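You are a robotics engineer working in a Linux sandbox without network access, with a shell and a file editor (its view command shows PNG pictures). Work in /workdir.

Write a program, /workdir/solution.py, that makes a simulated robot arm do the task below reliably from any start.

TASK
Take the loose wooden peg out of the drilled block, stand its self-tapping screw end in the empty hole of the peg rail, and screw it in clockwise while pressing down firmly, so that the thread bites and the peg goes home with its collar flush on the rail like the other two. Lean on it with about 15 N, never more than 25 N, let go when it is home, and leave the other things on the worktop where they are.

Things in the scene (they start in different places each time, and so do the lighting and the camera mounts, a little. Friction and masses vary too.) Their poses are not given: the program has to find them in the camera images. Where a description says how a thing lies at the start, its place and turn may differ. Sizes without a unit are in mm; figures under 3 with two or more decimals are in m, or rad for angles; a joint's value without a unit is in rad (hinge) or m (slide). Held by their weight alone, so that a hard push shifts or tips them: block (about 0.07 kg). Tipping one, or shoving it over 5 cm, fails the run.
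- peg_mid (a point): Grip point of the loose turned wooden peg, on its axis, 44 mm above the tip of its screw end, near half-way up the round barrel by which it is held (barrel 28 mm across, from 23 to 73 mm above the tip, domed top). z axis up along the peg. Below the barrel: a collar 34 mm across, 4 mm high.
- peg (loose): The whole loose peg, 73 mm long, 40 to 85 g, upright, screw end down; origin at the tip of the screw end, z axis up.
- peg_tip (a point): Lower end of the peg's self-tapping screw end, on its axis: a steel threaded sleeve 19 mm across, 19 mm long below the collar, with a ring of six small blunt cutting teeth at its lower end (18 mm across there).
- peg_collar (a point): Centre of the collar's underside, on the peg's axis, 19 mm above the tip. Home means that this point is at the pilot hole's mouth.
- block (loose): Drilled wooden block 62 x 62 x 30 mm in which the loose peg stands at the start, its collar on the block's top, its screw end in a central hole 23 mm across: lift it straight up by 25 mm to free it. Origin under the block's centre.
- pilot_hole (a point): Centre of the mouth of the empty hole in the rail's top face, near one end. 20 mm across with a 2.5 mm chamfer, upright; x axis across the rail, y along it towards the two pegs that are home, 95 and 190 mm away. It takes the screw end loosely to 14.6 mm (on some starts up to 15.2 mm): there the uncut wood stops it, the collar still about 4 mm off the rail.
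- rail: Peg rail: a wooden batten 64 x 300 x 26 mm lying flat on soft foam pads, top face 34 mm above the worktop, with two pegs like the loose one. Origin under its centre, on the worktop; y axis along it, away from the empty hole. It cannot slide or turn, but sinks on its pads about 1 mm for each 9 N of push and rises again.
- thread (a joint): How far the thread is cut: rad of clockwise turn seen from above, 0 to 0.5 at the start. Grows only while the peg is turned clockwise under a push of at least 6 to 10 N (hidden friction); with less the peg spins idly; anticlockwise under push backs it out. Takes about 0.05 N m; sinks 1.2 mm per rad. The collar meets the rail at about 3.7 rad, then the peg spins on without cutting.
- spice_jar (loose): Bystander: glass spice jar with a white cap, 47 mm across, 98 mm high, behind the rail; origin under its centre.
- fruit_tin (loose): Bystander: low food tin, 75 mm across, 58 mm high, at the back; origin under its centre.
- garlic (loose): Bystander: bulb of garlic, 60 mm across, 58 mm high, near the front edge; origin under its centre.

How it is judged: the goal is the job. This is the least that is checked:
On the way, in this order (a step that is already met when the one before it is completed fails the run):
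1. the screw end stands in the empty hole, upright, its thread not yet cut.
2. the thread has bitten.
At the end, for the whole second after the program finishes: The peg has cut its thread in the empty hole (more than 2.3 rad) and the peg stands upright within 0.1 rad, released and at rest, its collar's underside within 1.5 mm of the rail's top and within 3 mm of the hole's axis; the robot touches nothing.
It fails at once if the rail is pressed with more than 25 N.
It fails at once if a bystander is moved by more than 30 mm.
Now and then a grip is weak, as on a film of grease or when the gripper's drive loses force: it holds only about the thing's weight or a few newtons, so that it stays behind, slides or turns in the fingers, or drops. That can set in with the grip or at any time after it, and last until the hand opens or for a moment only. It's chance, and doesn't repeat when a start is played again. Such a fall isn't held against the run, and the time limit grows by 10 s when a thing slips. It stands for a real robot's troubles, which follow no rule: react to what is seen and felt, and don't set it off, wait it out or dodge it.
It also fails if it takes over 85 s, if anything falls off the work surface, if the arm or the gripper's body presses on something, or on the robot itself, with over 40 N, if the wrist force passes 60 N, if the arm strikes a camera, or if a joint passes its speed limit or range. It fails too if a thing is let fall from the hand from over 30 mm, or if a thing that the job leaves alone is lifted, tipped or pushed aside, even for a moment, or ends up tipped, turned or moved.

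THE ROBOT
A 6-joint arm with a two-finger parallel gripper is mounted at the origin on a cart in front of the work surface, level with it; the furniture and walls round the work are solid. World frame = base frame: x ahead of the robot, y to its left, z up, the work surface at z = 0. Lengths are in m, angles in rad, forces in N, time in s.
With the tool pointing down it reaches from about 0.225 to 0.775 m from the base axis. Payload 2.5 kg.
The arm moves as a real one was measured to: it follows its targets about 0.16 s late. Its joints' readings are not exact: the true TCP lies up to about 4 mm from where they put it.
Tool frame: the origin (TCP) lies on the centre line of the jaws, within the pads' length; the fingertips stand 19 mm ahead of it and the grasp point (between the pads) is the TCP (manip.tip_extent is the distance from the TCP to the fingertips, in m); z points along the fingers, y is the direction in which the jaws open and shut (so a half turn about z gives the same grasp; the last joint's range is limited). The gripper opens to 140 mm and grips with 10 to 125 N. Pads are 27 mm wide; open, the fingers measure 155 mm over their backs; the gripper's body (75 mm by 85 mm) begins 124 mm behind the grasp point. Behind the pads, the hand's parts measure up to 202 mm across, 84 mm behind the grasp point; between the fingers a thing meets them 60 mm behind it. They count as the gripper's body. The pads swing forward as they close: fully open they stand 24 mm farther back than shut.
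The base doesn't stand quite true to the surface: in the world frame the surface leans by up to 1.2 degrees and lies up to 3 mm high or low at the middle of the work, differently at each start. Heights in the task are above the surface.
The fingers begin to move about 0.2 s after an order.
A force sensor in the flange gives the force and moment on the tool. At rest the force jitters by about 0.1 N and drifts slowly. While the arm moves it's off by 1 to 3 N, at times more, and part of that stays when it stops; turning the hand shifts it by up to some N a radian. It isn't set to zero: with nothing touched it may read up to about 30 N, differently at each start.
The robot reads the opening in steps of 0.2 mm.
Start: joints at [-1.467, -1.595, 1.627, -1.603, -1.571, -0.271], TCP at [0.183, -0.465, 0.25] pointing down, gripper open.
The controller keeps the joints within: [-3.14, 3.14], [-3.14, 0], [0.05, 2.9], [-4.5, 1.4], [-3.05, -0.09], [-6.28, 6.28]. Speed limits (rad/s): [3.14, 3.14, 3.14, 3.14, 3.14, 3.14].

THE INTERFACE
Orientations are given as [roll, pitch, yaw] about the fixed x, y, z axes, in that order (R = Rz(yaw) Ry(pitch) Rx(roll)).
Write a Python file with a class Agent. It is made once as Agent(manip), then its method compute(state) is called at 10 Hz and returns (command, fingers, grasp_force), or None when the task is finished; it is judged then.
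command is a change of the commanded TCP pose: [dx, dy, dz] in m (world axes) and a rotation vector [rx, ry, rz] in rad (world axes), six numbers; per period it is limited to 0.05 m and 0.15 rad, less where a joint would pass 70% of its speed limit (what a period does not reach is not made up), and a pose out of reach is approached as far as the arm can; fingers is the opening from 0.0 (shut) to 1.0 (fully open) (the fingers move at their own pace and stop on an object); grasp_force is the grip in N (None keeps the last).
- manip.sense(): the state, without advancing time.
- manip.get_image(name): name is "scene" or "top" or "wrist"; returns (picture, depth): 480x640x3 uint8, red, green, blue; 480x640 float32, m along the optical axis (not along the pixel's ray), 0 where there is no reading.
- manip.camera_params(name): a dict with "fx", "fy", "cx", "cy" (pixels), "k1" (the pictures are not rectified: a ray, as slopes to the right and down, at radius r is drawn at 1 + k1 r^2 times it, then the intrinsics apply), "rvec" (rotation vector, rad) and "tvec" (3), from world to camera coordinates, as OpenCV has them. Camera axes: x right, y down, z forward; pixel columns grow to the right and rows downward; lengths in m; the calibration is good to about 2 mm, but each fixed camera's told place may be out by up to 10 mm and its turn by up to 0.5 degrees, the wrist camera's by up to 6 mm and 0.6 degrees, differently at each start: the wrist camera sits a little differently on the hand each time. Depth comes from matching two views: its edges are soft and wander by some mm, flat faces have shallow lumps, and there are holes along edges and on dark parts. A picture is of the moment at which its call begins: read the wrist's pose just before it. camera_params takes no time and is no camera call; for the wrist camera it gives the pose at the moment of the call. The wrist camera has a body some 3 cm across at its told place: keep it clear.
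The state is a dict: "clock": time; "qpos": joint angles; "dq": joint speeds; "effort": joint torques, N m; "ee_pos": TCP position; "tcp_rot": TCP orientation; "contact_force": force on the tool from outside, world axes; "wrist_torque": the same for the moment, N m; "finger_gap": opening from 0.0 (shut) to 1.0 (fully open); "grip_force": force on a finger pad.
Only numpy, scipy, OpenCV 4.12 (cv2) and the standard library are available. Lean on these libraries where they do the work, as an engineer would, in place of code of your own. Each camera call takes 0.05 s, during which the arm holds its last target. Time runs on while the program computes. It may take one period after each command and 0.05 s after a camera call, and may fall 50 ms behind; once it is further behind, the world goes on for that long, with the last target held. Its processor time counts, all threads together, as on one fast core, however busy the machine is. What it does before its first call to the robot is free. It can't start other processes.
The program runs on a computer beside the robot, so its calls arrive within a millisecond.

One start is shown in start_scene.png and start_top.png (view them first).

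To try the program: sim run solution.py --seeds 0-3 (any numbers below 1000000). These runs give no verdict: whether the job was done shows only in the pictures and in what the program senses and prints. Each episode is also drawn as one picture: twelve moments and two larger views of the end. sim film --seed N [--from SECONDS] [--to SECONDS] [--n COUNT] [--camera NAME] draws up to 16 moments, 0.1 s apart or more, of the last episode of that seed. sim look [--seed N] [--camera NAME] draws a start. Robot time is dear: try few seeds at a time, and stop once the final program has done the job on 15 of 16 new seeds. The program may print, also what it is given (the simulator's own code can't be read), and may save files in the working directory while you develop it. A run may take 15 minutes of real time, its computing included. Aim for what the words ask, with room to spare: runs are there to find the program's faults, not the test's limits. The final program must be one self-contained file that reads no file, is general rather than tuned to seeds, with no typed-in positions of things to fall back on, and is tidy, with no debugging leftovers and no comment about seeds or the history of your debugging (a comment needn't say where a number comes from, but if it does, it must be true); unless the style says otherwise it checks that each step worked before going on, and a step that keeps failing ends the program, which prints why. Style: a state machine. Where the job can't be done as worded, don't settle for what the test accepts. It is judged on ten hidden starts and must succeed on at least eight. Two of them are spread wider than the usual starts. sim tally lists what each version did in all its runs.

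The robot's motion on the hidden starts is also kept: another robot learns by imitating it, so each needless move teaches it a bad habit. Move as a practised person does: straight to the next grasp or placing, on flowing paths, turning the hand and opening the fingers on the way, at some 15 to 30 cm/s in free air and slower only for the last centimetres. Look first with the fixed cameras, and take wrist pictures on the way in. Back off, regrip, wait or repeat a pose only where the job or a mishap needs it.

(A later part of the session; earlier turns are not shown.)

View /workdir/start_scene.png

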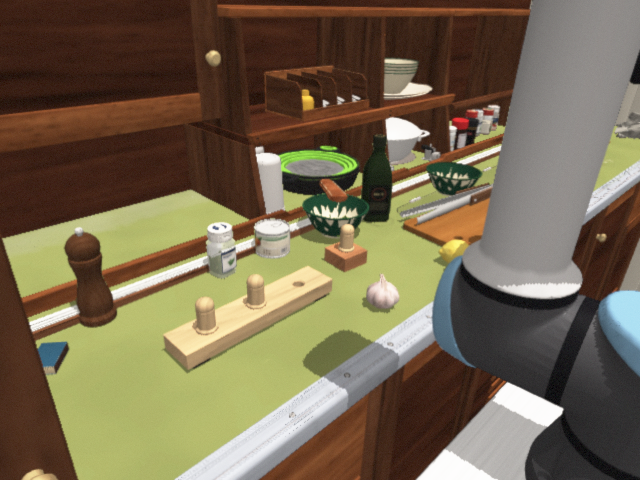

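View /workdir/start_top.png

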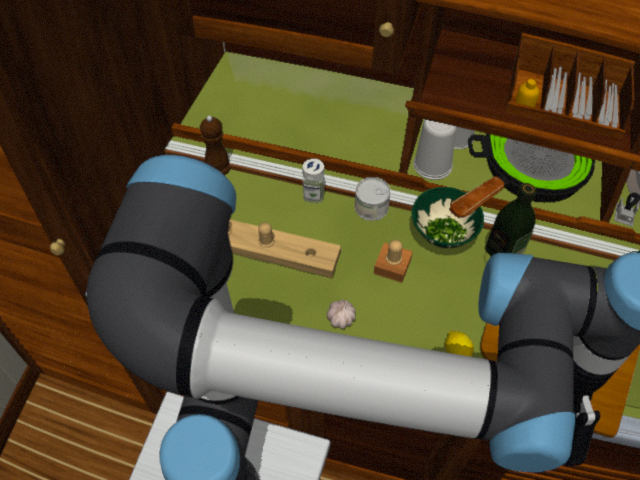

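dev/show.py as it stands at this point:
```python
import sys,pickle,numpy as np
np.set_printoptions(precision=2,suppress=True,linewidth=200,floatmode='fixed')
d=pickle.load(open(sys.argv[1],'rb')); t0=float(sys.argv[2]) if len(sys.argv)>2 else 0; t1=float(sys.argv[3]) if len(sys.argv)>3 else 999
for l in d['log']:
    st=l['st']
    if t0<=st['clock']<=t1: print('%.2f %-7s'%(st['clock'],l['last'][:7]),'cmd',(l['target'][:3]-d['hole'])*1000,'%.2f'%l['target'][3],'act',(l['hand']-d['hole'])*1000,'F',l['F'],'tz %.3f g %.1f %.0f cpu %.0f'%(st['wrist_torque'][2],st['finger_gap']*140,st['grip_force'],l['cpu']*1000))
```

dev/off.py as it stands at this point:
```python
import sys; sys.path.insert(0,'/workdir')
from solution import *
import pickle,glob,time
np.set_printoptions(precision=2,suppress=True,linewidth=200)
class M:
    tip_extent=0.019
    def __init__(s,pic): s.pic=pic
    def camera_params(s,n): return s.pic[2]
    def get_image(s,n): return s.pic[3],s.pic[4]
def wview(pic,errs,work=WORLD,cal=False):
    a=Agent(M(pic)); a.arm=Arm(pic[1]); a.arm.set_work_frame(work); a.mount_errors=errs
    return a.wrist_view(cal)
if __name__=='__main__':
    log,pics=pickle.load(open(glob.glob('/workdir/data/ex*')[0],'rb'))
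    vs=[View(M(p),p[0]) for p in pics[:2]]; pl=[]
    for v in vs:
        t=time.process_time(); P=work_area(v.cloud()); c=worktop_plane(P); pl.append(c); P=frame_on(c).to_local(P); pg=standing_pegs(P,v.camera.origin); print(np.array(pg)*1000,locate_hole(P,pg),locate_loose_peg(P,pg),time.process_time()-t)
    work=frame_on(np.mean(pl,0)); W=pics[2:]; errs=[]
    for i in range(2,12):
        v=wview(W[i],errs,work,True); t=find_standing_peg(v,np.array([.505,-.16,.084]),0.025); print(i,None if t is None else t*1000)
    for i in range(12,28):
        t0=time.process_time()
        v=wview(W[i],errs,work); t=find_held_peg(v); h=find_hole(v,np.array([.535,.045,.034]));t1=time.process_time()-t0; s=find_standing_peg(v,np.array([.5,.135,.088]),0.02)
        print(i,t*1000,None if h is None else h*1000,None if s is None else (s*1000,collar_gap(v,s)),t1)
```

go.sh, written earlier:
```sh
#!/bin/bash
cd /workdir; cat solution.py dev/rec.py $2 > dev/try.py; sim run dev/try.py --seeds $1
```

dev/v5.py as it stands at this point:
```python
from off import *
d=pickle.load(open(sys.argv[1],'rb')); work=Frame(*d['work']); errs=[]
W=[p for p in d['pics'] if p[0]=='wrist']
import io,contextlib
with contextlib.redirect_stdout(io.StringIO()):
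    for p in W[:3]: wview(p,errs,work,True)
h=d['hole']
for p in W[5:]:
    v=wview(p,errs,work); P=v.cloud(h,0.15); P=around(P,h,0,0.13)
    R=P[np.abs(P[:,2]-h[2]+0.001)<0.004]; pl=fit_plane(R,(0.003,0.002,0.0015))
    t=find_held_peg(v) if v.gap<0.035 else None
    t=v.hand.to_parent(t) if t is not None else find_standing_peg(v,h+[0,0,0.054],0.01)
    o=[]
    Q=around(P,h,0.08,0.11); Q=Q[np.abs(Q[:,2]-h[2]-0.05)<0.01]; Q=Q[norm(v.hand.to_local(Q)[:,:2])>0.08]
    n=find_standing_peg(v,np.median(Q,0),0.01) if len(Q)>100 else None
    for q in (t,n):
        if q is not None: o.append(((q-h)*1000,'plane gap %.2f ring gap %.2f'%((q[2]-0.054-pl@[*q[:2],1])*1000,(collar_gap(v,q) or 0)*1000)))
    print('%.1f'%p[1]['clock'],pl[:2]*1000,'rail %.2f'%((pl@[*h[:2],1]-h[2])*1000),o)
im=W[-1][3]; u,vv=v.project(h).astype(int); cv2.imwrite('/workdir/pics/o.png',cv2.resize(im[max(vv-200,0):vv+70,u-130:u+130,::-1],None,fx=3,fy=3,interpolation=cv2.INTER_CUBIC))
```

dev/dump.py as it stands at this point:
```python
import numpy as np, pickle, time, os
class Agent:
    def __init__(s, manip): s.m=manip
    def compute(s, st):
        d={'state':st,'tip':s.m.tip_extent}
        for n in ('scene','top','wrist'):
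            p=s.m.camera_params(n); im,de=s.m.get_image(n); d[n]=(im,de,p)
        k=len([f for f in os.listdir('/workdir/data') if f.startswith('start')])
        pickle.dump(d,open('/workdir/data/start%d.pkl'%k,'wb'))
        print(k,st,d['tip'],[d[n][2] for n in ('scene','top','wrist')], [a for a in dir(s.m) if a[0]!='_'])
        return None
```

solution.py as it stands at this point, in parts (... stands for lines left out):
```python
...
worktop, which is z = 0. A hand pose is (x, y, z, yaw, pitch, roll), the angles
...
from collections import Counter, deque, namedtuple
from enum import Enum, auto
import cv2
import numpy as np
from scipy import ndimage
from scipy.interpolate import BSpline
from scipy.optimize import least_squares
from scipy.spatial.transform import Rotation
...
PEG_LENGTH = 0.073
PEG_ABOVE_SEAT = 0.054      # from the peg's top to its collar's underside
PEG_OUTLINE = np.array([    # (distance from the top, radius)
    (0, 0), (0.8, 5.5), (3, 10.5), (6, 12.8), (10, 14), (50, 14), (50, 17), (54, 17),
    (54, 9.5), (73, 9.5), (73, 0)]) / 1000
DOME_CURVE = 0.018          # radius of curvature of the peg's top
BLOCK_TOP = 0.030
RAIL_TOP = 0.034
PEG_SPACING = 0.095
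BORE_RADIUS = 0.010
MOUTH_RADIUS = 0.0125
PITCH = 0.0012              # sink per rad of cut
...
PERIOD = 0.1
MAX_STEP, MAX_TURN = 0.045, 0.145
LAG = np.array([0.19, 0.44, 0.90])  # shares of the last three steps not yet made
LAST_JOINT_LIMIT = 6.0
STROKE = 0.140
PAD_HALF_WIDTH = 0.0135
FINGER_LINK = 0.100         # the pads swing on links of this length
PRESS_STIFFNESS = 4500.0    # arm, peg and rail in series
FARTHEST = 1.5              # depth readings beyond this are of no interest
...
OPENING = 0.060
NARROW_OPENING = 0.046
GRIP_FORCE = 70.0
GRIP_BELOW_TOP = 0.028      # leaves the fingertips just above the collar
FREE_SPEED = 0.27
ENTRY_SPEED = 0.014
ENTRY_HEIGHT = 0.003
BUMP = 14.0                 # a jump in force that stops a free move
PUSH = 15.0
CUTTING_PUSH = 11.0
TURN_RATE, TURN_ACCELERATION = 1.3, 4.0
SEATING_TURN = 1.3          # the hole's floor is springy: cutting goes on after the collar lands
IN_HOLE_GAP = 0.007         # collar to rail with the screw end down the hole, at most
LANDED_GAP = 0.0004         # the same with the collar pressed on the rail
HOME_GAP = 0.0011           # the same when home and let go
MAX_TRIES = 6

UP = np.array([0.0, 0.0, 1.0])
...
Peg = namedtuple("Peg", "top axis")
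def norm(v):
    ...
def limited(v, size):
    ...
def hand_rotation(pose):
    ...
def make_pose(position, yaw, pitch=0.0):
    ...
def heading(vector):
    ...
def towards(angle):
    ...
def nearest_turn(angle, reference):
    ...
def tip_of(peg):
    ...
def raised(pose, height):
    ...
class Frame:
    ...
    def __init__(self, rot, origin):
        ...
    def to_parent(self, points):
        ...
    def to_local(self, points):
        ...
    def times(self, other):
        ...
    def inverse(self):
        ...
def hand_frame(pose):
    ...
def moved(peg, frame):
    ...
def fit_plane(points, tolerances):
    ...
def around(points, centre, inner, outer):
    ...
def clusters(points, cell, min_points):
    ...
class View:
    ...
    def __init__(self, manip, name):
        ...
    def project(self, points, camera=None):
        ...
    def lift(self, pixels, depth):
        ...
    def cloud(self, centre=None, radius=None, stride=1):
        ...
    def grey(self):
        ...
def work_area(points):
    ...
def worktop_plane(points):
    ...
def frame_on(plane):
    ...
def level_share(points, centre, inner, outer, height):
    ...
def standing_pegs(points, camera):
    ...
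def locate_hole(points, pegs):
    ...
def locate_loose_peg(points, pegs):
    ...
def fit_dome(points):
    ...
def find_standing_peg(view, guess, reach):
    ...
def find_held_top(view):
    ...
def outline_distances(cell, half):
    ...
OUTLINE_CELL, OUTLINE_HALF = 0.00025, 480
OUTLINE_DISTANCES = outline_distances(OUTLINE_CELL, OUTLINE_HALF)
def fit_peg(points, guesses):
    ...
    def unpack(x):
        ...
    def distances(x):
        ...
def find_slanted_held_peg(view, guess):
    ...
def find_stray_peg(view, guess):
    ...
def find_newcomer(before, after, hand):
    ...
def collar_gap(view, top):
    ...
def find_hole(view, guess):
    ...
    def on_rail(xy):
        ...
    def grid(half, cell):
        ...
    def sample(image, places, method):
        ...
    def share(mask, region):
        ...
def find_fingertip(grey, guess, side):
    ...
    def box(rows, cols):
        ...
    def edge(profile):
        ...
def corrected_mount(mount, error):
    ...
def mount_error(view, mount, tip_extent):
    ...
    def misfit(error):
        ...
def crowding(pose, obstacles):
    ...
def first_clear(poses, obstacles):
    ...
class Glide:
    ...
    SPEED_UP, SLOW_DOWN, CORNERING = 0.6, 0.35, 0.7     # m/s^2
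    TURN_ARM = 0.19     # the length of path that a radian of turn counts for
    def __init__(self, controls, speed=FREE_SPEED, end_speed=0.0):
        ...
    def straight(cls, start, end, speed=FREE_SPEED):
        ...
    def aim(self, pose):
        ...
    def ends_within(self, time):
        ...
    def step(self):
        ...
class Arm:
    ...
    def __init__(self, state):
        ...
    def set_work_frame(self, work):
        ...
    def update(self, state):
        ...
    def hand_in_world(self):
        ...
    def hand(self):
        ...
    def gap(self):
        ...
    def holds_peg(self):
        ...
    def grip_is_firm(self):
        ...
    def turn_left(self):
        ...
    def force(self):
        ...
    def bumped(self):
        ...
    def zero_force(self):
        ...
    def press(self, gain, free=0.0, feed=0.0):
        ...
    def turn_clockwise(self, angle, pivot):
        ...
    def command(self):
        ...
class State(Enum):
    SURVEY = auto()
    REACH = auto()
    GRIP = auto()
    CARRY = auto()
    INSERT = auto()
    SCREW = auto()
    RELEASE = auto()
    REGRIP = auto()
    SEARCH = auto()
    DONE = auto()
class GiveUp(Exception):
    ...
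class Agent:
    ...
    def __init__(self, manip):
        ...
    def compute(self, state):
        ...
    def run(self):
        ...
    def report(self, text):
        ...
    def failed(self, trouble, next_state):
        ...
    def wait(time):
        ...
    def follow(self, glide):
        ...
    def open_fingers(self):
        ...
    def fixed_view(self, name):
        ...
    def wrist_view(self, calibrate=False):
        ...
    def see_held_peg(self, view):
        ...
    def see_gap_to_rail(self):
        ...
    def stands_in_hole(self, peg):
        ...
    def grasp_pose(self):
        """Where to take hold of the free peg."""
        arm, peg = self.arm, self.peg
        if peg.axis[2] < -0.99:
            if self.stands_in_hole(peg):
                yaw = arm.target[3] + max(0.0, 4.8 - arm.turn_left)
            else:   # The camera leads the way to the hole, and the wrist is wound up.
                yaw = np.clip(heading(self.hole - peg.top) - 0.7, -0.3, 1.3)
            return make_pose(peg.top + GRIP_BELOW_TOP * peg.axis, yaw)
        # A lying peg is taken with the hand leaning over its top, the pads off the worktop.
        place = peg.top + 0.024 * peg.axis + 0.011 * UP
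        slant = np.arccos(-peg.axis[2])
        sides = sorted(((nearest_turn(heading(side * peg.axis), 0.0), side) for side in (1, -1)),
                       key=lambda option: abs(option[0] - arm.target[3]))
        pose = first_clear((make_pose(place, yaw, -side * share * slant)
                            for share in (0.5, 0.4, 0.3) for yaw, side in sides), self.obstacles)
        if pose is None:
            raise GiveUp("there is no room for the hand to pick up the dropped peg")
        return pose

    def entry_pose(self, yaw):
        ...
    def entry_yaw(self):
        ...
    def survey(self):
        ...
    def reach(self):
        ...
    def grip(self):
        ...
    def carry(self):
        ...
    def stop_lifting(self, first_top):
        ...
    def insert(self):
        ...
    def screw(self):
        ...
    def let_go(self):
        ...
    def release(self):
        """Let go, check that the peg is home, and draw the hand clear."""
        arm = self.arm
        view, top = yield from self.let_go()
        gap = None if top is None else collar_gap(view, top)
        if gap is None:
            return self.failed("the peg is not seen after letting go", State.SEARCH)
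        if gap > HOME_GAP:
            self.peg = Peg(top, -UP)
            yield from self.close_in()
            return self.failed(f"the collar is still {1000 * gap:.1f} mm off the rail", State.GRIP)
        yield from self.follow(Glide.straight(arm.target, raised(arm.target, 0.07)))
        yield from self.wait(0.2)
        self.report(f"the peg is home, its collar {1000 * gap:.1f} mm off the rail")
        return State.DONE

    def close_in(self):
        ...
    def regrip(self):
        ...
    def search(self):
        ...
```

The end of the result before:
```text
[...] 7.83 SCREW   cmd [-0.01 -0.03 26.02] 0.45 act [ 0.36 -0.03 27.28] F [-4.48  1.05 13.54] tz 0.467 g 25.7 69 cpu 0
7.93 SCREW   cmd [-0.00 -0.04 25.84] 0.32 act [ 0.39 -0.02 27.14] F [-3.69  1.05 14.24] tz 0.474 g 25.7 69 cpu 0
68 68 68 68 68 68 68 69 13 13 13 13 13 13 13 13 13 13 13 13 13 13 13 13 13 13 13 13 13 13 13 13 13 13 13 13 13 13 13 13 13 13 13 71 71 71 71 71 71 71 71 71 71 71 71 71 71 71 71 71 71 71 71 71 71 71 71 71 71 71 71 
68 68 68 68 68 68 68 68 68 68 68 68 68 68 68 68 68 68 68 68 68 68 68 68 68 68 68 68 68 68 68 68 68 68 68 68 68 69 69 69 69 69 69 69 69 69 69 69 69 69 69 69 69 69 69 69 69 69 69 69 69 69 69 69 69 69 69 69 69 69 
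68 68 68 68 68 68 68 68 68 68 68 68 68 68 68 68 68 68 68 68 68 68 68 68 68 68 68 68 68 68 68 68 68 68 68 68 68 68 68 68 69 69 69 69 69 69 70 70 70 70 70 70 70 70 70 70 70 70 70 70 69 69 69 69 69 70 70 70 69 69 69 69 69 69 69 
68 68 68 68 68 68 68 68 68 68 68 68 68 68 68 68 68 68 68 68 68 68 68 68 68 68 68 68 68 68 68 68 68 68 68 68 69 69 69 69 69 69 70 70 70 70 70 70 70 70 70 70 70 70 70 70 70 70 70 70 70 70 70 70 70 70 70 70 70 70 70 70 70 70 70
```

```bash
cd /workdir/dev; cat > p1.py <<'E'
SEATING_TURN=4.0
E
cat > p2.py <<'E'
PUSH=19.0
E
sed -i 's/collar {1000 \* gap:.1f} mm off the rail")/collar {1000 * gap:.2f} mm off the rail")/' ../solution.py
./go.sh 4 dev/p1.py; ./go.sh 4 dev/p2.py; sed -i 's/for p in W\[5:\]/for p in W[-3:]/; s/W\[:3\]/W[:2]/' v5.py; for f in ../data/r216055890.pkl $(ls -t ../data/r*.pkl | head -2); do python3 v5.py $f; python3 show.py $f | grep -E "SCREW|RELE" | tail -32 | head -22| awk 'NR%2==0' | cut -c1-140; done
```

```text
seed 4: ran (15.1 s, 0.15 s of it while the program computed)
  peaks (forces smoothed over 0.04 s; joint_speed as a share of its limit): {'wrist_N': 16.11, 'joint_speed': 0.41}
  printed:
      0.0 s  SURVEY
      0.0 s  REACH
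      2.8 s  GRIP
      3.2 s  CARRY
      5.2 s  INSERT
      7.2 s  SCREW
     12.4 s  RELEASE
     13.8 s  the peg is home, its collar 0.63 mm off the rail
    /workdir/data/r216193514.pkl
seed 4 drawn, picture: /workdir/pics/film_11_4.png
1 run
seed 4: ran (12.91 s, 0.06 s of it while the program computed)
  peaks (forces smoothed over 0.04 s; joint_speed as a share of its limit): {'wrist_N': 20.27, 'joint_speed': 0.41}
  printed:
      0.0 s  SURVEY
      0.0 s  REACH
      2.7 s  GRIP
      3.2 s  CARRY
      5.2 s  INSERT
      7.0 s  SCREW
     10.3 s  RELEASE
     11.6 s  the peg is home, its collar 0.85 mm off the rail
    /workdir/data/r216265560.pkl
seed 4 drawn, picture: /workdir/pics/film_12_4.png
1 run
8.68 SCREW   cmd [-0.26  0.96 24.58] -1.34 act [ 0.14  0.53 26.00] F [-7.63 -0.82 15.08] tz 0.097 g 25.5 69 cpu 0
8.88 SCREW   cmd [-0.12  0.97 24.48] -1.60 act [ 0.22  0.63 25.69] F [-8.79  0.48 16.47] tz 0.110 g 25.5 69 cpu 0
9.08 SCREW   cmd [ 0.02  0.95 24.29] -1.86 act [ 0.30  0.68 25.48] F [-9.78  0.52 17.10] tz 0.105 g 25.5 69 cpu 1
9.28 SCREW   cmd [ 0.15  0.89 24.16] -2.12 act [ 0.37  0.71 25.24] F [-9.23  1.10 14.53] tz 0.155 g 25.5 69 cpu 0
9.48 SCREW   cmd [ 0.27  0.80 24.27] -2.38 act [ 0.43  0.70 25.07] F [-9.84  2.95 15.56] tz 0.151 g 25.5 69 cpu 1
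9.73 SCREW   cmd [ 0.34  0.70 24.18] -2.64 act [ 0.49  0.64 25.04] F [-10.26   2.89  13.99] tz 0.134 g 25.5 69 cpu 0
9.93 SCREW   cmd [ 0.39  0.59 24.05] -2.90 act [ 0.49  0.69 24.93] F [-9.87  3.72 14.21] tz 0.145 g 25.5 69 cpu 0
10.13 SCREW   cmd [ 0.40  0.46 24.06] -3.16 act [ 0.50  0.67 24.80] F [-10.58   6.12  15.28] tz 0.165 g 25.5 69 cpu 0
10.33 SCREW   cmd [ 0.39  0.37 24.00] -3.34 act [ 0.52  0.60 24.78] F [-10.63   6.29  14.44] tz 0.155 g 25.5 69 cpu 0
10.53 RELEASE cmd [ 0.39  0.37 27.33] -3.34 act [ 0.45  0.54 24.99] F [-8.71  6.39 12.10] tz 0.136 g 25.5 69 cpu 0
10.73 RELEASE cmd [ 0.39  0.37 30.33] -3.34 act [ 0.43  0.37 26.97] F [-2.66  4.21  0.17] tz 0.077 g 47.9 0 cpu 33
8.51 SCREW   cmd [-0.35  0.75 23.44] -1.34 act [ 0.02  0.28 25.08] F [-12.19  -1.10  18.29] tz 0.083 g 25.5 70 cpu 0
8.71 SCREW   cmd [-0.24  0.77 23.18] -1.60 act [ 0.06  0.32 24.70] F [-10.61   0.01  19.45] tz 0.059 g 25.5 70 cpu 0
8.91 SCREW   cmd [-0.14  0.75 22.92] -1.86 act [ 0.27  0.37 24.45] F [-10.53   1.10  19.45] tz 0.096 g 25.5 70 cpu 0
9.11 SCREW   cmd [-0.04  0.71 23.02] -2.12 act [ 0.32  0.35 24.18] F [-11.54   0.23  20.93] tz 0.115 g 25.5 70 cpu 2
9.31 SCREW   cmd [ 0.04  0.64 23.17] -2.38 act [ 0.39  0.45 24.13] F [-11.78   3.25  19.97] tz 0.169 g 25.5 70 cpu 0
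9.56 SCREW   cmd [ 0.12  0.54 23.19] -2.64 act [ 0.35  0.55 24.20] F [-11.95   3.63  19.62] tz 0.181 g 25.5 70 cpu 2
9.76 SCREW   cmd [ 0.16  0.42 23.27] -2.90 act [ 0.37  0.52 24.21] F [-12.68   4.83  19.52] tz 0.181 g 25.5 70 cpu 0
9.96 SCREW   cmd [ 0.18  0.29 23.28] -3.16 act [ 0.40  0.47 24.25] F [-12.06   4.48  18.81] tz 0.171 g 25.5 70 cpu 0
10.16 SCREW   cmd [ 0.17  0.21 23.19] -3.32 act [ 0.43  0.40 24.26] F [-11.28   6.57  18.56] tz 0.167 g 25.5 70 cpu 0
10.36 RELEASE cmd [ 0.17  0.21 27.38] -3.32 act [ 0.38  0.33 24.51] F [-8.84  6.84 14.44] tz 0.166 g 25.5 70 cpu 3
10.56 RELEASE cmd [ 0.17  0.21 30.39] -3.32 act [ 0.22  0.22 26.93] F [-2.39  4.42  0.15] tz 0.062 g 47.9 0 cpu 35
10.75 SCREW   cmd [ 0.04  0.18 23.83] -3.94 act [ 0.38  0.40 24.72] F [-7.19  5.52 14.28] tz 0.145 g 25.5 69 cpu 0
10.95 SCREW   cmd [-0.02  0.12 23.94] -4.20 act [ 0.33  0.35 24.70] F [-5.44  6.79 15.85] tz 0.114 g 25.5 69 cpu 1
11.15 SCREW   cmd [-0.10  0.09 24.01] -4.46 act [ 0.28  0.31 24.74] F [-5.11  6.07 15.48] tz 0.108 g 25.5 69 cpu 0
11.35 SCREW   cmd [-0.18  0.08 23.83] -4.72 act [ 0.22  0.28 24.79] F [-5.78  5.64 13.69] tz 0.091 g 25.5 69 cpu 2
11.55 SCREW   cmd [-0.27  0.09 23.79] -4.98 act [ 0.17  0.27 24.71] F [-4.42  5.81 14.49] tz 0.078 g 25.5 69 cpu 0
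11.75 SCREW   cmd [-0.34  0.13 23.74] -5.24 act [ 0.13  0.28 24.67] F [-3.41  5.20 14.54] tz 0.061 g 25.5 69 cpu 0
11.95 SCREW   cmd [-0.41  0.18 23.91] -5.50 act [ 0.10  0.30 24.67] F [-3.96  3.30 16.30] tz 0.047 g 25.5 69 cpu 0
12.15 SCREW   cmd [-0.46  0.24 23.81] -5.76 act [ 0.08  0.33 24.75] F [-3.63  2.49 14.55] tz 0.045 g 25.5 69 cpu 0
12.35 SCREW   cmd [-0.49  0.30 23.76] -5.96 act [ 0.06  0.40 24.71] F [-2.35  1.97 15.33] tz 0.041 g 25.5 69 cpu 1
12.55 RELEASE cmd [-0.49  0.30 26.92] -5.96 act [ 0.00  0.42 24.91] F [-2.44  0.88 11.40] tz 0.008 g 25.5 69 cpu 0
12.75 RELEASE cmd [-0.49  0.30 29.92] -5.96 act [-0.44  0.31 26.58] F [-1.52 -1.03  0.87] tz -0.012 g 47.9 0 cpu 37
Traceback (most recent call last):
  File "/workdir/dev/v5.py", line 1, in <module>
    from off import *
  File "/workdir/dev/off.py", line 10, in <module>
    def wview(pic,errs,work=WORLD,cal=False):
                            ^^^^^
NameError: name 'WORLD' is not defined
Traceback (most recent call last):
  File "/workdir/dev/v5.py", line 1, in <module>
    from off import *
  File "/workdir/dev/off.py", line 10, in <module>
    def wview(pic,errs,work=WORLD,cal=False):
                            ^^^^^
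NameError: name 'WORLD' is not defined
Traceback (most recent call last):
  File "/workdir/dev/v5.py", line 1, in <module>
    from off import *
  File "/workdir/dev/off.py", line 10, in <module>
    def wview(pic,errs,work=WORLD,cal=False):
                            ^^^^^
NameError: name 'WORLD' is not defined
```

```bash
cd /workdir/dev; sed -i 's/^SEATING_TURN = 1.3 /SEATING_TURN = 2.2 /; s/max(0.0, 4.8 - arm.turn_left)/max(0.0, 5.2 - arm.turn_left)/' ../solution.py
sed -i 's/work=WORLD/work=Frame(np.eye(3),np.zeros(3))/; s/find_held_peg/find_held_top/' off.py v5.py
cat > dump.py <<'E'
import pickle, time
class Agent:
    def __init__(s, manip): s.m=manip
    def compute(s, st):
        d={'state':st}
        for n in ('scene','top'):
            p=s.m.camera_params(n); im,de=s.m.get_image(n); d[n]=(im,de,p)
        f='/workdir/data/start%d.pkl'%(time.time_ns()//1000%10**9); pickle.dump(d,open(f,'wb')); print(f)
E
cd ..; sim run dev/dump.py --seeds 100-119 > dev/dump.log; cd dev
cat > sv.py <<'E'
from off import *
T=[]
for f in sorted(glob.glob('/workdir/data/start*')):
    d=pickle.load(open(f,'rb')); o=[]
    for n in ('scene','top'):
        v=View(M((n,None,d[n][2],d[n][0],d[n][1])),n); P=work_area(v.cloud()); lv=frame_on(worktop_plane(P)).inverse(); P=lv.to_parent(P); v.camera=lv.times(v.camera)
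        pg=standing_pegs(P,v.camera.origin); h=locate_hole(P,pg); t=locate_loose_peg(P,pg)
        o+= [len(pg)]+[None if x is None else (x[:2]*1000).round() for x in (h,t)]
        if n=='scene':
            im=d[n][0][...,::-1].copy()
            for x in (h,t):
                if x is not None: cv2.circle(im,tuple(v.project(x).astype(int).tolist()),3,(0,0,255),-1)
            T.append(im[170:420,100:500])
    print(f[-13:],*o)
while len(T)%5: T.append(T[0]*0)
cv2.imwrite('/workdir/pics/o.png',np.vstack([np.hstack(T[i:i+5]) for i in range(0,len(T),5)]))
E
OMP_NUM_THREADS=1 python3 sv.py
cat > pdrop.py <<'E'
import os
_A=Agent
class Agent(_A):
    AT=0.7; t0=None; fired=0
    def hook(s,st,out):
        if s.t0 is None and 'CARRY' in s.lines: s.t0=st['clock']
        if out and s.t0 is not None and st['clock']>s.t0+s.AT and s.fired<2:
            s.fired+=1; return out[0],0.24,out[2]
        return out
E
./go.sh 4-5 dev/pdrop.py
```

View /workdir/pics/o.png

```text
ta/start0.pkl 4 [532.  47.] [ 508. -163.] 2 None [ 496. -152.]
ta/start1.pkl 3 [539.  17.] [ 458. -188.] 2 None [ 476. -191.]
322345886.pkl 3 [466.   8.] [ 423. -251.] 2 None [ 435. -248.]
323893159.pkl 3 [550.   5.] [ 472. -170.] 2 None [ 470. -182.]
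324844418.pkl 3 [501. -19.] [ 396. -235.] 2 None [ 402. -215.]
325663115.pkl 3 [478. -17.] [ 503. -205.] 2 None [ 501. -220.]
336527269.pkl 4 [501.  46.] [ 409. -147.] 2 None [ 401. -144.]
340016069.pkl 3 [508.  46.] [ 443. -205.] 1 None [ 452. -200.]
341265243.pkl 4 [488.  38.] [ 507. -210.] 2 None [ 502. -222.]
342855257.pkl 5 [531.   6.] [ 515. -144.] 2 None [ 509. -153.]
351591312.pkl 3 [506.  17.] [ 406. -186.] 2 None [ 418. -197.]
355729771.pkl 4 [526.   7.] [ 442. -225.] 2 None [ 440. -231.]
355969802.pkl 4 [517.  31.] [ 524. -295.] 2 None [ 523. -318.]
358207585.pkl 4 [476. -20.] [ 493. -167.] 2 None [ 502. -178.]
364484013.pkl 5 [523.  -8.] [ 491. -277.] 2 None [ 486. -270.]
370621695.pkl 3 [491. -11.] [ 560. -131.] 2 None [ 547. -149.]
370739157.pkl 3 [520.  13.] [ 439. -166.] 2 None [ 458. -171.]
372346816.pkl 3 [541.  13.] [ 406. -216.] 2 None [ 401. -215.]
377832478.pkl 5 [553.  13.] [ 526. -257.] 3 [569.  14.] [ 532. -256.]
383038696.pkl 5 [507. -25.] [ 429. -188.] 3 [508. -19.] [ 437. -180.]
383486678.pkl 5 [505.  44.] [ 401. -231.] 2 None [ 406. -236.]
385219438.pkl 4 [503.  23.] [ 414. -203.] 2 None [ 425. -196.]
seed 4: ran (23.21 s, 0.16 s of it while the program computed)
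  peaks (forces smoothed over 0.04 s; joint_speed as a share of its limit): {'wrist_N': 16.07, 'joint_speed': 0.44}
  printed:
      0.0 s  SURVEY
      0.0 s  REACH
      2.6 s  GRIP
      3.1 s  CARRY
      4.2 s  the peg has left the fingers
      4.2 s  SEARCH
      6.2 s  REACH
      8.3 s  GRIP
      8.8 s  CARRY
     12.2 s  INSERT
     14.1 s  the peg stands in the hole but is badly held
     14.1 s  REGRIP
     15.7 s  GRIP
     16.2 s  INSERT
     16.6 s  SCREW
     20.6 s  RELEASE
     21.9 s  the peg is home, its collar 0.78 mm off the rail
    /workdir/data/r216489845.pkl
seed 5: ran (16.67 s, 0.12 s of it while the program computed)
  peaks (forces smoothed over 0.04 s; joint_speed as a share of its limit): {'wrist_N': 15.45, 'joint_speed': 0.41}
  printed:
      0.0 s  SURVEY
      0.0 s  REACH
      2.7 s  GRIP
      3.2 s  CARRY
      3.6 s  the peg slides in the fingers
      3.9 s  REGRIP
      5.0 s  GRIP
      5.5 s  CARRY
      7.9 s  INSERT
      9.8 s  SCREW
     14.0 s  RELEASE
     15.4 s  the peg is home, its collar 0.76 mm off the rail
    /workdir/data/r216504955.pkl
seed 4 drawn, picture: /workdir/pics/film_34_4.png
seed 5 drawn, picture: /workdir/pics/film_34_5.png
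2 run
```

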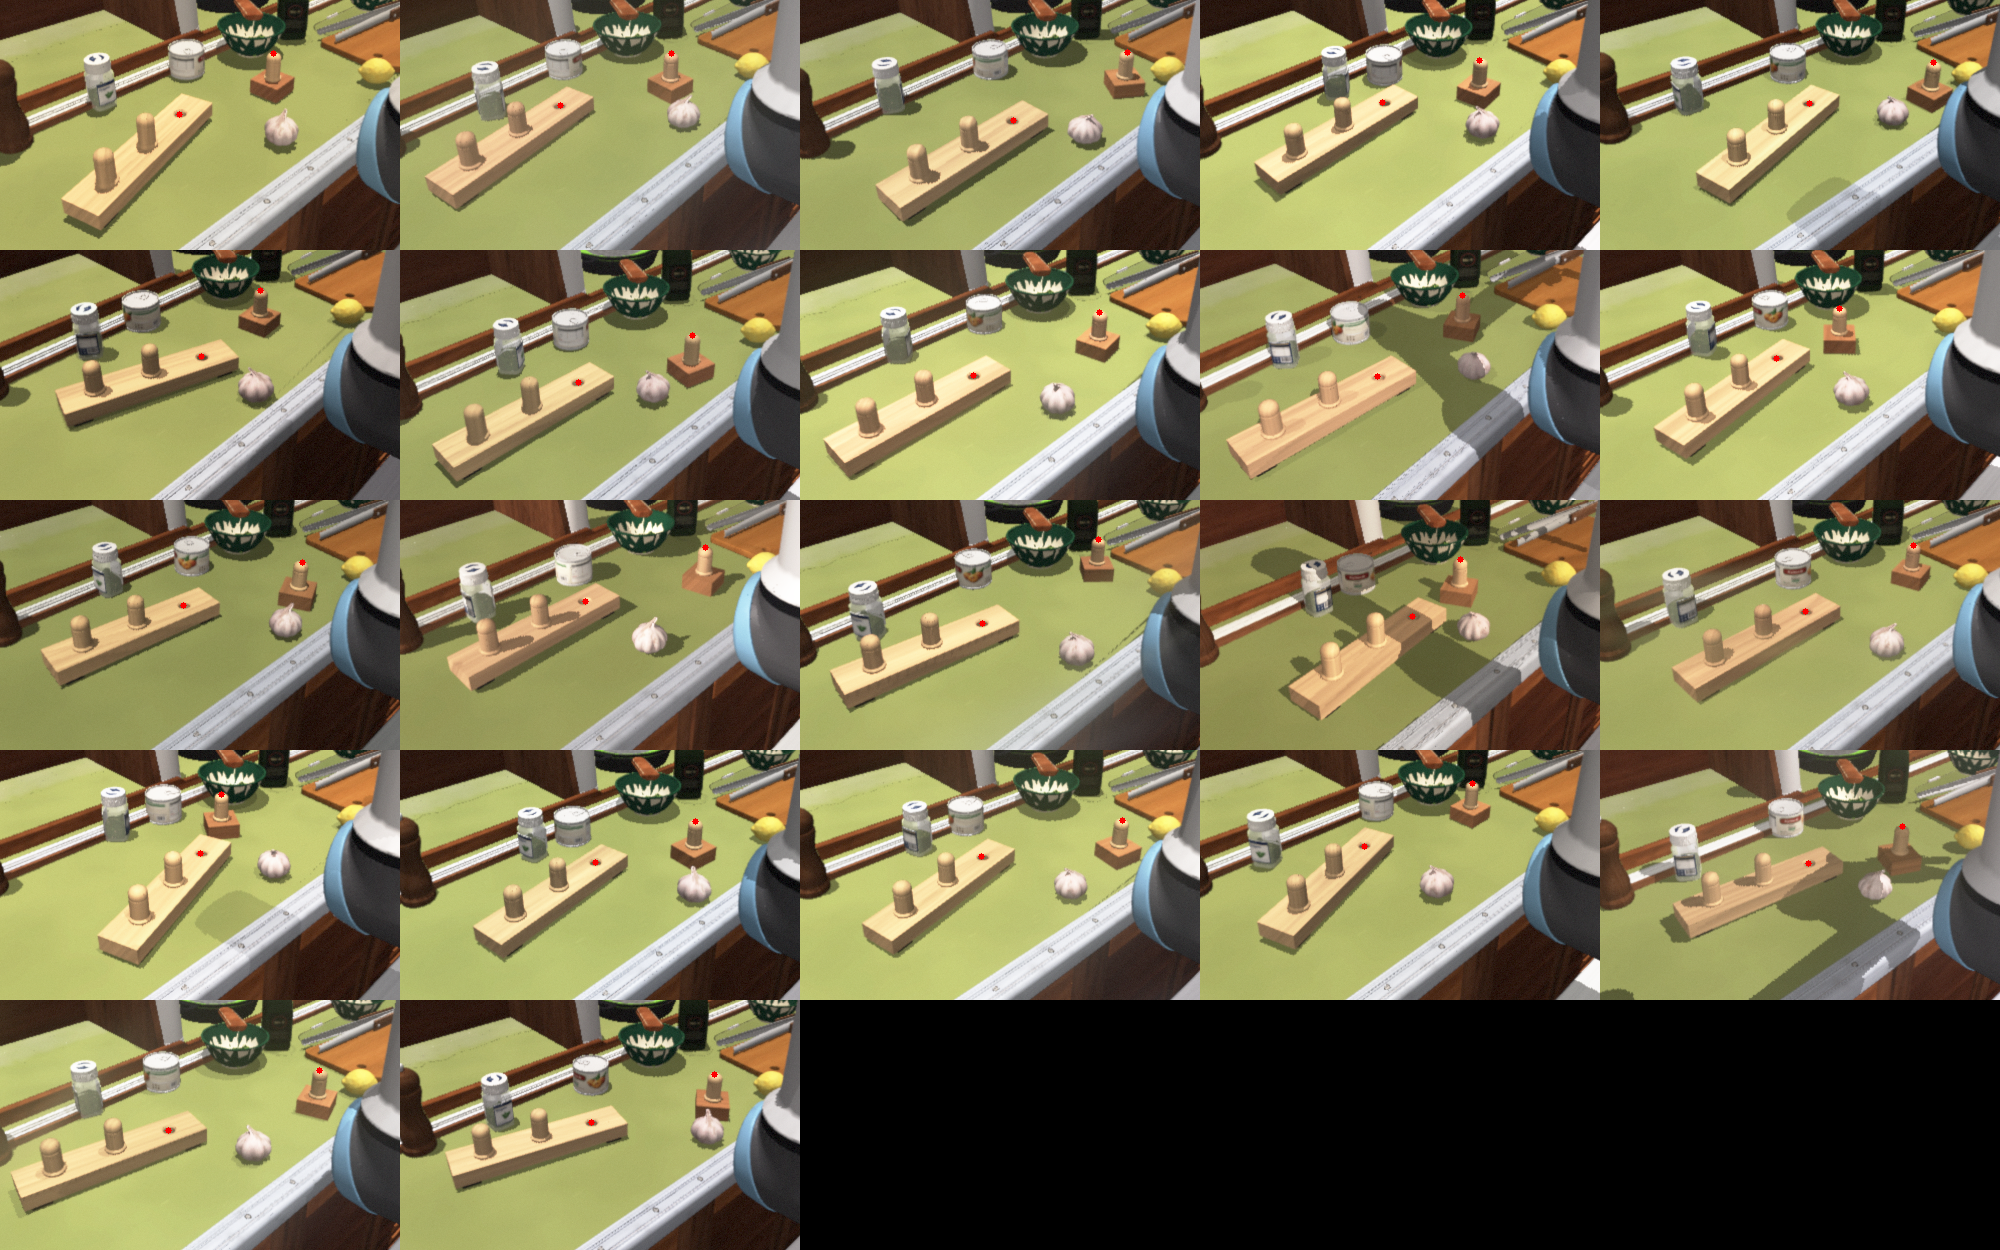

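```bash
cd /workdir; sim film --seed 4 --from 3.6 --to 16 --n 16 --camera scene; python3 dev/show.py data/r216504955.pkl 3.0 5.8 | cut -c1-150; python3 dev/show.py data/r216489845.pkl 12 17 | cut -c1-150
```

```text
picture: /workdir/pics/part_0_4.png
3.02 GRIP    cmd [ -56.55 -281.23   20.13] 0.69 act [ -56.57 -281.21   20.30] F [  0.71 -10.83  -0.96] tz 0.432 g 60.0 0 cpu 0
3.12 GRIP    cmd [ -56.55 -281.23   20.13] 0.69 act [ -56.56 -281.22   20.18] F [-0.16 -0.04 -0.12] tz 0.415 g 37.7 0 cpu 0
3.22 CARRY   cmd [ -56.55 -281.23   23.13] 0.69 act [ -56.38 -281.38   20.42] F [-0.15  0.22  4.28] tz 0.436 g 25.7 68 cpu 0
3.32 CARRY   cmd [ -56.55 -281.23   32.13] 0.69 act [ -56.50 -281.27   20.53] F [-0.22 -0.56 -0.79] tz 0.436 g 25.7 68 cpu 0
3.42 CARRY   cmd [ -56.47 -281.14   44.93] 0.69 act [ -56.70 -281.10   22.50] F [-1.23 -0.12 -1.94] tz 0.406 g 26.9 28 cpu 44
3.57 CARRY   cmd [ -56.47 -281.14   44.93] 0.69 act [ -56.60 -281.18   30.73] F [ 0.15 -0.32 -1.45] tz 0.412 g 27.7 4 cpu 42
3.72 CARRY   cmd [ -56.47 -281.14   44.93] 0.69 act [ -56.34 -281.28   41.45] F [ 0.13  0.27 -0.26] tz 0.416 g 27.7 3 cpu 0
3.82 CARRY   cmd [ -56.47 -281.14   44.93] 0.69 act [ -56.37 -281.22   43.93] F [-0.28 -0.53 -1.18] tz 0.443 g 27.7 4 cpu 0
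3.92 REGRIP  cmd [ -56.47 -281.14   44.93] 0.69 act [ -56.44 -281.16   44.63] F [-0.29 -0.62 -0.84] tz 0.437 g 27.7 4 cpu 41
4.07 REGRIP  cmd [ -56.47 -281.14   44.93] 0.69 act [ -56.47 -281.14   44.85] F [-0.35 -0.41 -0.34] tz 0.452 g 27.7 4 cpu 0
4.17 REGRIP  cmd [ -56.47 -281.14   44.93] 0.69 act [ -56.47 -281.13   44.89] F [-0.42 -0.43 -0.49] tz 0.451 g 27.7 4 cpu 0
4.27 REGRIP  cmd [ -56.47 -281.14   44.93] 0.69 act [ -56.47 -281.13   44.92] F [-0.36 -0.47 -0.50] tz 0.453 g 33.6 0 cpu 0
4.37 REGRIP  cmd [ -56.47 -281.14   44.93] 0.69 act [ -56.47 -281.13   44.93] F [-0.35 -0.38 -0.41] tz 0.470 g 33.6 0 cpu 0
4.47 REGRIP  cmd [ -56.48 -281.14   41.93] 0.69 act [ -56.47 -281.13   44.92] F [-0.51 -0.44 -0.12] tz 0.455 g 55.9 0 cpu 40
4.62 REGRIP  cmd [ -56.51 -281.13   33.25] 0.68 act [ -56.43 -281.17   44.69] F [-0.10 -0.11  0.12] tz 0.437 g 60.0 0 cpu 0
4.72 REGRIP  cmd [ -56.54 -281.13   25.49] 0.67 act [ -56.36 -281.24   42.53] F [-0.21  0.12  0.80] tz 0.447 g 60.0 0 cpu 3
4.82 REGRIP  cmd [ -56.56 -281.13   21.22] 0.67 act [ -56.38 -281.24   36.75] F [-0.64  0.46 -1.01] tz 0.447 g 60.0 0 cpu 0
4.92 REGRIP  cmd [ -56.56 -281.13   20.31] 0.67 act [ -56.49 -281.16   29.71] F [-0.62  0.49 -0.92] tz 0.438 g 60.0 0 cpu 0
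5.02 GRIP    cmd [ -56.56 -281.13   20.31] 0.67 act [ -56.59 -281.10   24.33] F [-0.06  0.83 -0.65] tz 0.414 g 60.0 0 cpu 0
5.12 GRIP    cmd [ -56.56 -281.13   20.31] 0.67 act [ -56.62 -281.07   21.63] F [-0.06  0.59  0.01] tz 0.408 g 60.0 0 cpu 2
5.22 GRIP    cmd [ -56.56 -281.13   20.31] 0.67 act [ -56.59 -281.09   20.69] F [-0.06 -0.11  0.61] tz 0.421 g 60.0 0 cpu 1
5.32 GRIP    cmd [ -56.56 -281.13   20.31] 0.67 act [ -56.57 -281.11   20.42] F [-0.18  0.14  0.34] tz 0.431 g 60.0 0 cpu 0
5.42 GRIP    cmd [ -56.56 -281.13   20.31] 0.67 act [ -56.56 -281.11   20.34] F [ 0.31 -0.24  0.40] tz 0.421 g 37.7 0 cpu 2
5.52 CARRY   cmd [ -56.56 -281.13   23.31] 0.67 act [ -56.39 -281.28   20.60] F [ 0.16 -0.47  3.85] tz 0.428 g 25.7 68 cpu 4
5.62 CARRY   cmd [ -56.56 -281.13   32.31] 0.67 act [ -56.52 -281.16   20.71] F [ 0.08 -0.86 -1.39] tz 0.455 g 25.5 68 cpu 0
5.72 CARRY   cmd [ -56.56 -281.13   45.09] 0.67 act [ -56.71 -280.99   22.67] F [ 0.07 -0.04 -1.17] tz 0.431 g 25.5 68 cpu 0
12.06 CARRY   cmd [-4.94 -9.98 51.70] 1.04 act [ -5.01 -10.24  71.12] F [-1.87 -3.28 -1.25] tz 0.022 g 23.7 69 cpu 1
12.16 INSERT  cmd [-4.94 -9.98 50.30] 1.04 act [ -5.02 -10.07  61.45] F [-0.32  0.07 -0.05] tz 0.041 g 23.7 69 cpu 0
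12.26 INSERT  cmd [-4.94 -9.98 48.90] 1.04 act [ -5.04 -10.01  55.14] F [ 0.27  0.70 -0.69] tz 0.045 g 23.7 69 cpu 0
12.36 INSERT  cmd [-4.94 -9.98 47.50] 1.04 act [-5.03 -9.98 51.82] F [ 0.24 -0.48  0.18] tz 0.035 g 23.7 69 cpu 0
12.46 INSERT  cmd [-4.94 -9.98 46.10] 1.04 act [-5.01 -9.98 49.82] F [ 0.14 -0.42 -0.35] tz 0.016 g 23.7 69 cpu 0
12.56 INSERT  cmd [-4.94 -9.98 44.79] 1.04 act [-5.00 -9.97 48.25] F [-0.14 -0.40 -0.54] tz 0.029 g 23.7 69 cpu 0
12.66 INSERT  cmd [-4.94 -9.98 43.51] 1.04 act [-4.99 -9.99 46.81] F [ 0.01  0.02 -0.06] tz 0.045 g 23.7 69 cpu 0
12.76 INSERT  cmd [-4.94 -9.98 42.17] 1.04 act [-5.00 -9.97 45.45] F [-0.19 -0.18 -0.00] tz 0.024 g 23.7 69 cpu 0
12.86 INSERT  cmd [-4.94 -9.98 40.96] 1.04 act [-5.00 -9.93 44.15] F [-0.72  0.63  0.46] tz 0.247 g 23.7 69 cpu 0
12.96 INSERT  cmd [-4.94 -9.98 39.69] 1.04 act [-5.02 -9.85 42.84] F [-1.16  0.53  0.65] tz 0.320 g 23.7 70 cpu 0
13.06 INSERT  cmd [-4.94 -9.98 38.44] 1.04 act [-5.05 -9.83 41.56] F [-1.50  0.65  0.71] tz 0.358 g 23.7 70 cpu 0
13.16 INSERT  cmd [-4.94 -9.98 37.15] 1.04 act [-5.04 -9.81 40.31] F [-0.72  0.90  0.56] tz 0.396 g 23.7 70 cpu 0
13.26 INSERT  cmd [-4.94 -9.98 36.00] 1.04 act [-5.05 -9.80 39.05] F [-0.98  1.54  1.05] tz 0.400 g 23.7 70 cpu 1
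13.36 INSERT  cmd [-4.94 -9.98 34.74] 1.04 act [-5.05 -9.79 37.79] F [-1.46  1.36  1.04] tz 0.414 g 23.7 70 cpu 2
13.46 INSERT  cmd [-4.94 -9.98 33.52] 1.04 act [-5.05 -9.79 36.58] F [-1.03  1.36  1.04] tz 0.443 g 23.7 70 cpu 0
13.56 INSERT  cmd [-4.94 -9.98 32.24] 1.04 act [-5.05 -9.77 35.35] F [-1.08  1.21  0.82] tz 0.455 g 23.7 70 cpu 0
13.66 INSERT  cmd [-4.94 -9.98 31.16] 1.04 act [-5.05 -9.77 34.12] F [-1.44  1.42  1.47] tz 0.462 g 23.7 70 cpu 0
13.76 INSERT  cmd [-4.95 -9.98 30.13] 1.04 act [-5.04 -9.76 32.90] F [-1.85  1.00  2.39] tz 0.555 g 23.7 70 cpu 0
13.86 INSERT  cmd [-5.00 -9.96 29.97] 1.04 act [-4.92 -9.73 31.96] F [-3.31  0.80  6.86] tz 0.973 g 23.7 70 cpu 0
13.96 INSERT  cmd [-5.14 -9.93 29.88] 1.04 act [-4.82 -9.68 31.18] F [-5.45  1.26 10.99] tz 1.333 g 23.7 70 cpu 0
14.06 REGRIP  cmd [-5.14 -9.93 32.75] 1.04 act [-4.79 -9.67 30.79] F [-6.40  1.18 12.93] tz 1.480 g 23.7 70 cpu 155
14.21 REGRIP  cmd [-5.14 -9.93 32.75] 1.04 act [-4.86 -9.64 30.85] F [-5.05  1.16 12.15] tz 1.281 g 23.7 70 cpu 0
14.31 REGRIP  cmd [-5.14 -9.93 32.75] 1.04 act [-5.00 -9.70 31.92] F [-2.28  1.68  4.85] tz 0.689 g 23.7 70 cpu 0
14.41 REGRIP  cmd [-5.06 -9.73 32.70] 1.04 act [-5.12 -9.91 32.41] F [ 0.32 -0.28  0.50] tz 0.027 g 46.1 0 cpu 43
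14.56 REGRIP  cmd [-4.82 -9.15 32.54] 1.04 act [-5.15 -9.92 32.64] F [ 0.19 -0.49  0.38] tz 0.031 g 60.0 0 cpu 0
14.66 REGRIP  cmd [-4.42 -8.17 32.28] 1.04 act [-5.18 -9.80 32.50] F [ 0.09 -0.70  0.30] tz 0.024 g 60.0 0 cpu 0
14.76 REGRIP  cmd [-3.86 -6.80 31.92] 1.04 act [-5.20 -9.29 32.10] F [-0.17 -1.74  0.10] tz 0.009 g 60.0 0 cpu 3
14.86 REGRIP  cmd [-3.19 -5.16 31.48] 1.04 act [-5.20 -8.22 31.40] F [-0.13 -1.35 -0.46] tz 0.024 g 60.0 0 cpu 0
14.96 REGRIP  cmd [-2.59 -3.71 31.09] 1.04 act [-5.16 -6.72 30.39] F [-0.69 -0.85  0.21] tz 0.012 g 60.0 0 cpu 0
15.06 REGRIP  cmd [-2.09 -2.49 30.77] 1.04 act [-4.84 -5.09 29.50] F [-0.21 -0.58  0.41] tz 0.008 g 60.0 0 cpu 0
15.16 REGRIP  cmd [-1.68 -1.49 30.50] 1.04 act [-4.17 -3.70 29.20] F [ 0.56  0.20 -0.68] tz 0.015 g 60.0 0 cpu 1
15.26 REGRIP  cmd [-1.37 -0.72 30.29] 1.04 act [-3.33 -2.61 29.28] F [ 1.31 -0.16  1.54] tz -0.013 g 60.0 0 cpu 1
15.36 REGRIP  cmd [-1.14 -0.18 30.15] 1.04 act [-2.58 -1.67 29.48] F [ 1.12 -0.21  0.51] tz 0.006 g 60.0 0 cpu 0
15.46 REGRIP  cmd [-1.02  0.13 30.07] 1.04 act [-1.96 -0.90 29.67] F [-0.11  1.25  1.08] tz -0.016 g 60.0 0 cpu 0
15.56 REGRIP  cmd [-0.98  0.22 30.04] 1.04 act [-1.49 -0.28 29.81] F [0.60 0.23 0.25] tz -0.019 g 60.0 0 cpu 2
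15.66 GRIP    cmd [-0.98  0.22 30.04] 1.04 act [-1.17  0.12 29.93] F [0.71 0.47 0.13] tz 0.000 g 60.0 0 cpu 0
15.76 GRIP    cmd [-0.98  0.22 30.04] 1.04 act [-1.01  0.31 29.99] F [0.91 1.02 0.46] tz -0.027 g 60.0 0 cpu 0
15.86 GRIP    cmd [-0.98  0.22 30.04] 1.04 act [-0.97  0.31 30.01] F [0.24 0.31 0.90] tz -0.042 g 60.0 0 cpu 0
15.96 GRIP    cmd [-0.98  0.22 30.04] 1.04 act [-0.96  0.26 30.03] F [0.51 0.63 0.51] tz -0.024 g 60.0 0 cpu 0
16.06 GRIP    cmd [-0.98  0.22 30.04] 1.04 act [-0.98  0.23 30.04] F [-0.29 -0.17  0.19] tz -0.034 g 37.7 0 cpu 0
16.16 INSERT  cmd [-0.98  0.22 28.64] 1.04 act [-0.87  0.19 30.14] F [0.09 0.16 1.10] tz -0.010 g 25.5 68 cpu 0
16.26 INSERT  cmd [-0.98  0.22 27.24] 1.04 act [-0.86  0.19 30.05] F [-0.23  0.00  1.99] tz -0.017 g 25.5 68 cpu 3
16.36 INSERT  cmd [-0.98  0.22 26.93] 1.04 act [-0.81  0.19 29.37] F [-1.87  0.40  5.13] tz -0.027 g 25.5 68 cpu 1
16.46 INSERT  cmd [-1.03  0.23 26.94] 1.04 act [-0.74  0.18 28.49] F [-3.10  0.67  9.79] tz -0.018 g 25.5 69 cpu 0
16.56 SCREW   cmd [-1.06  0.25 26.78] 1.00 act [-0.70  0.17 27.97] F [-3.79  0.93 12.37] tz -0.032 g 25.5 69 cpu 43
16.71 SCREW   cmd [-1.11  0.29 26.57] 0.92 act [-0.68  0.18 27.78] F [-3.60  1.03 13.49] tz -0.025 g 25.5 69 cpu 0
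16.81 SCREW   cmd [-1.19  0.36 26.37] 0.80 act [-0.66  0.18 27.69] F [-4.13  1.09 14.15] tz -0.002 g 25.5 69 cpu 0
16.91 SCREW   cmd [-1.27  0.44 26.20] 0.67 act [-0.68  0.22 27.55] F [-4.00  0.87 14.64] tz -0.020 g 25.5 69 cpu 0
```

View /workdir/pics/part_0_4.png

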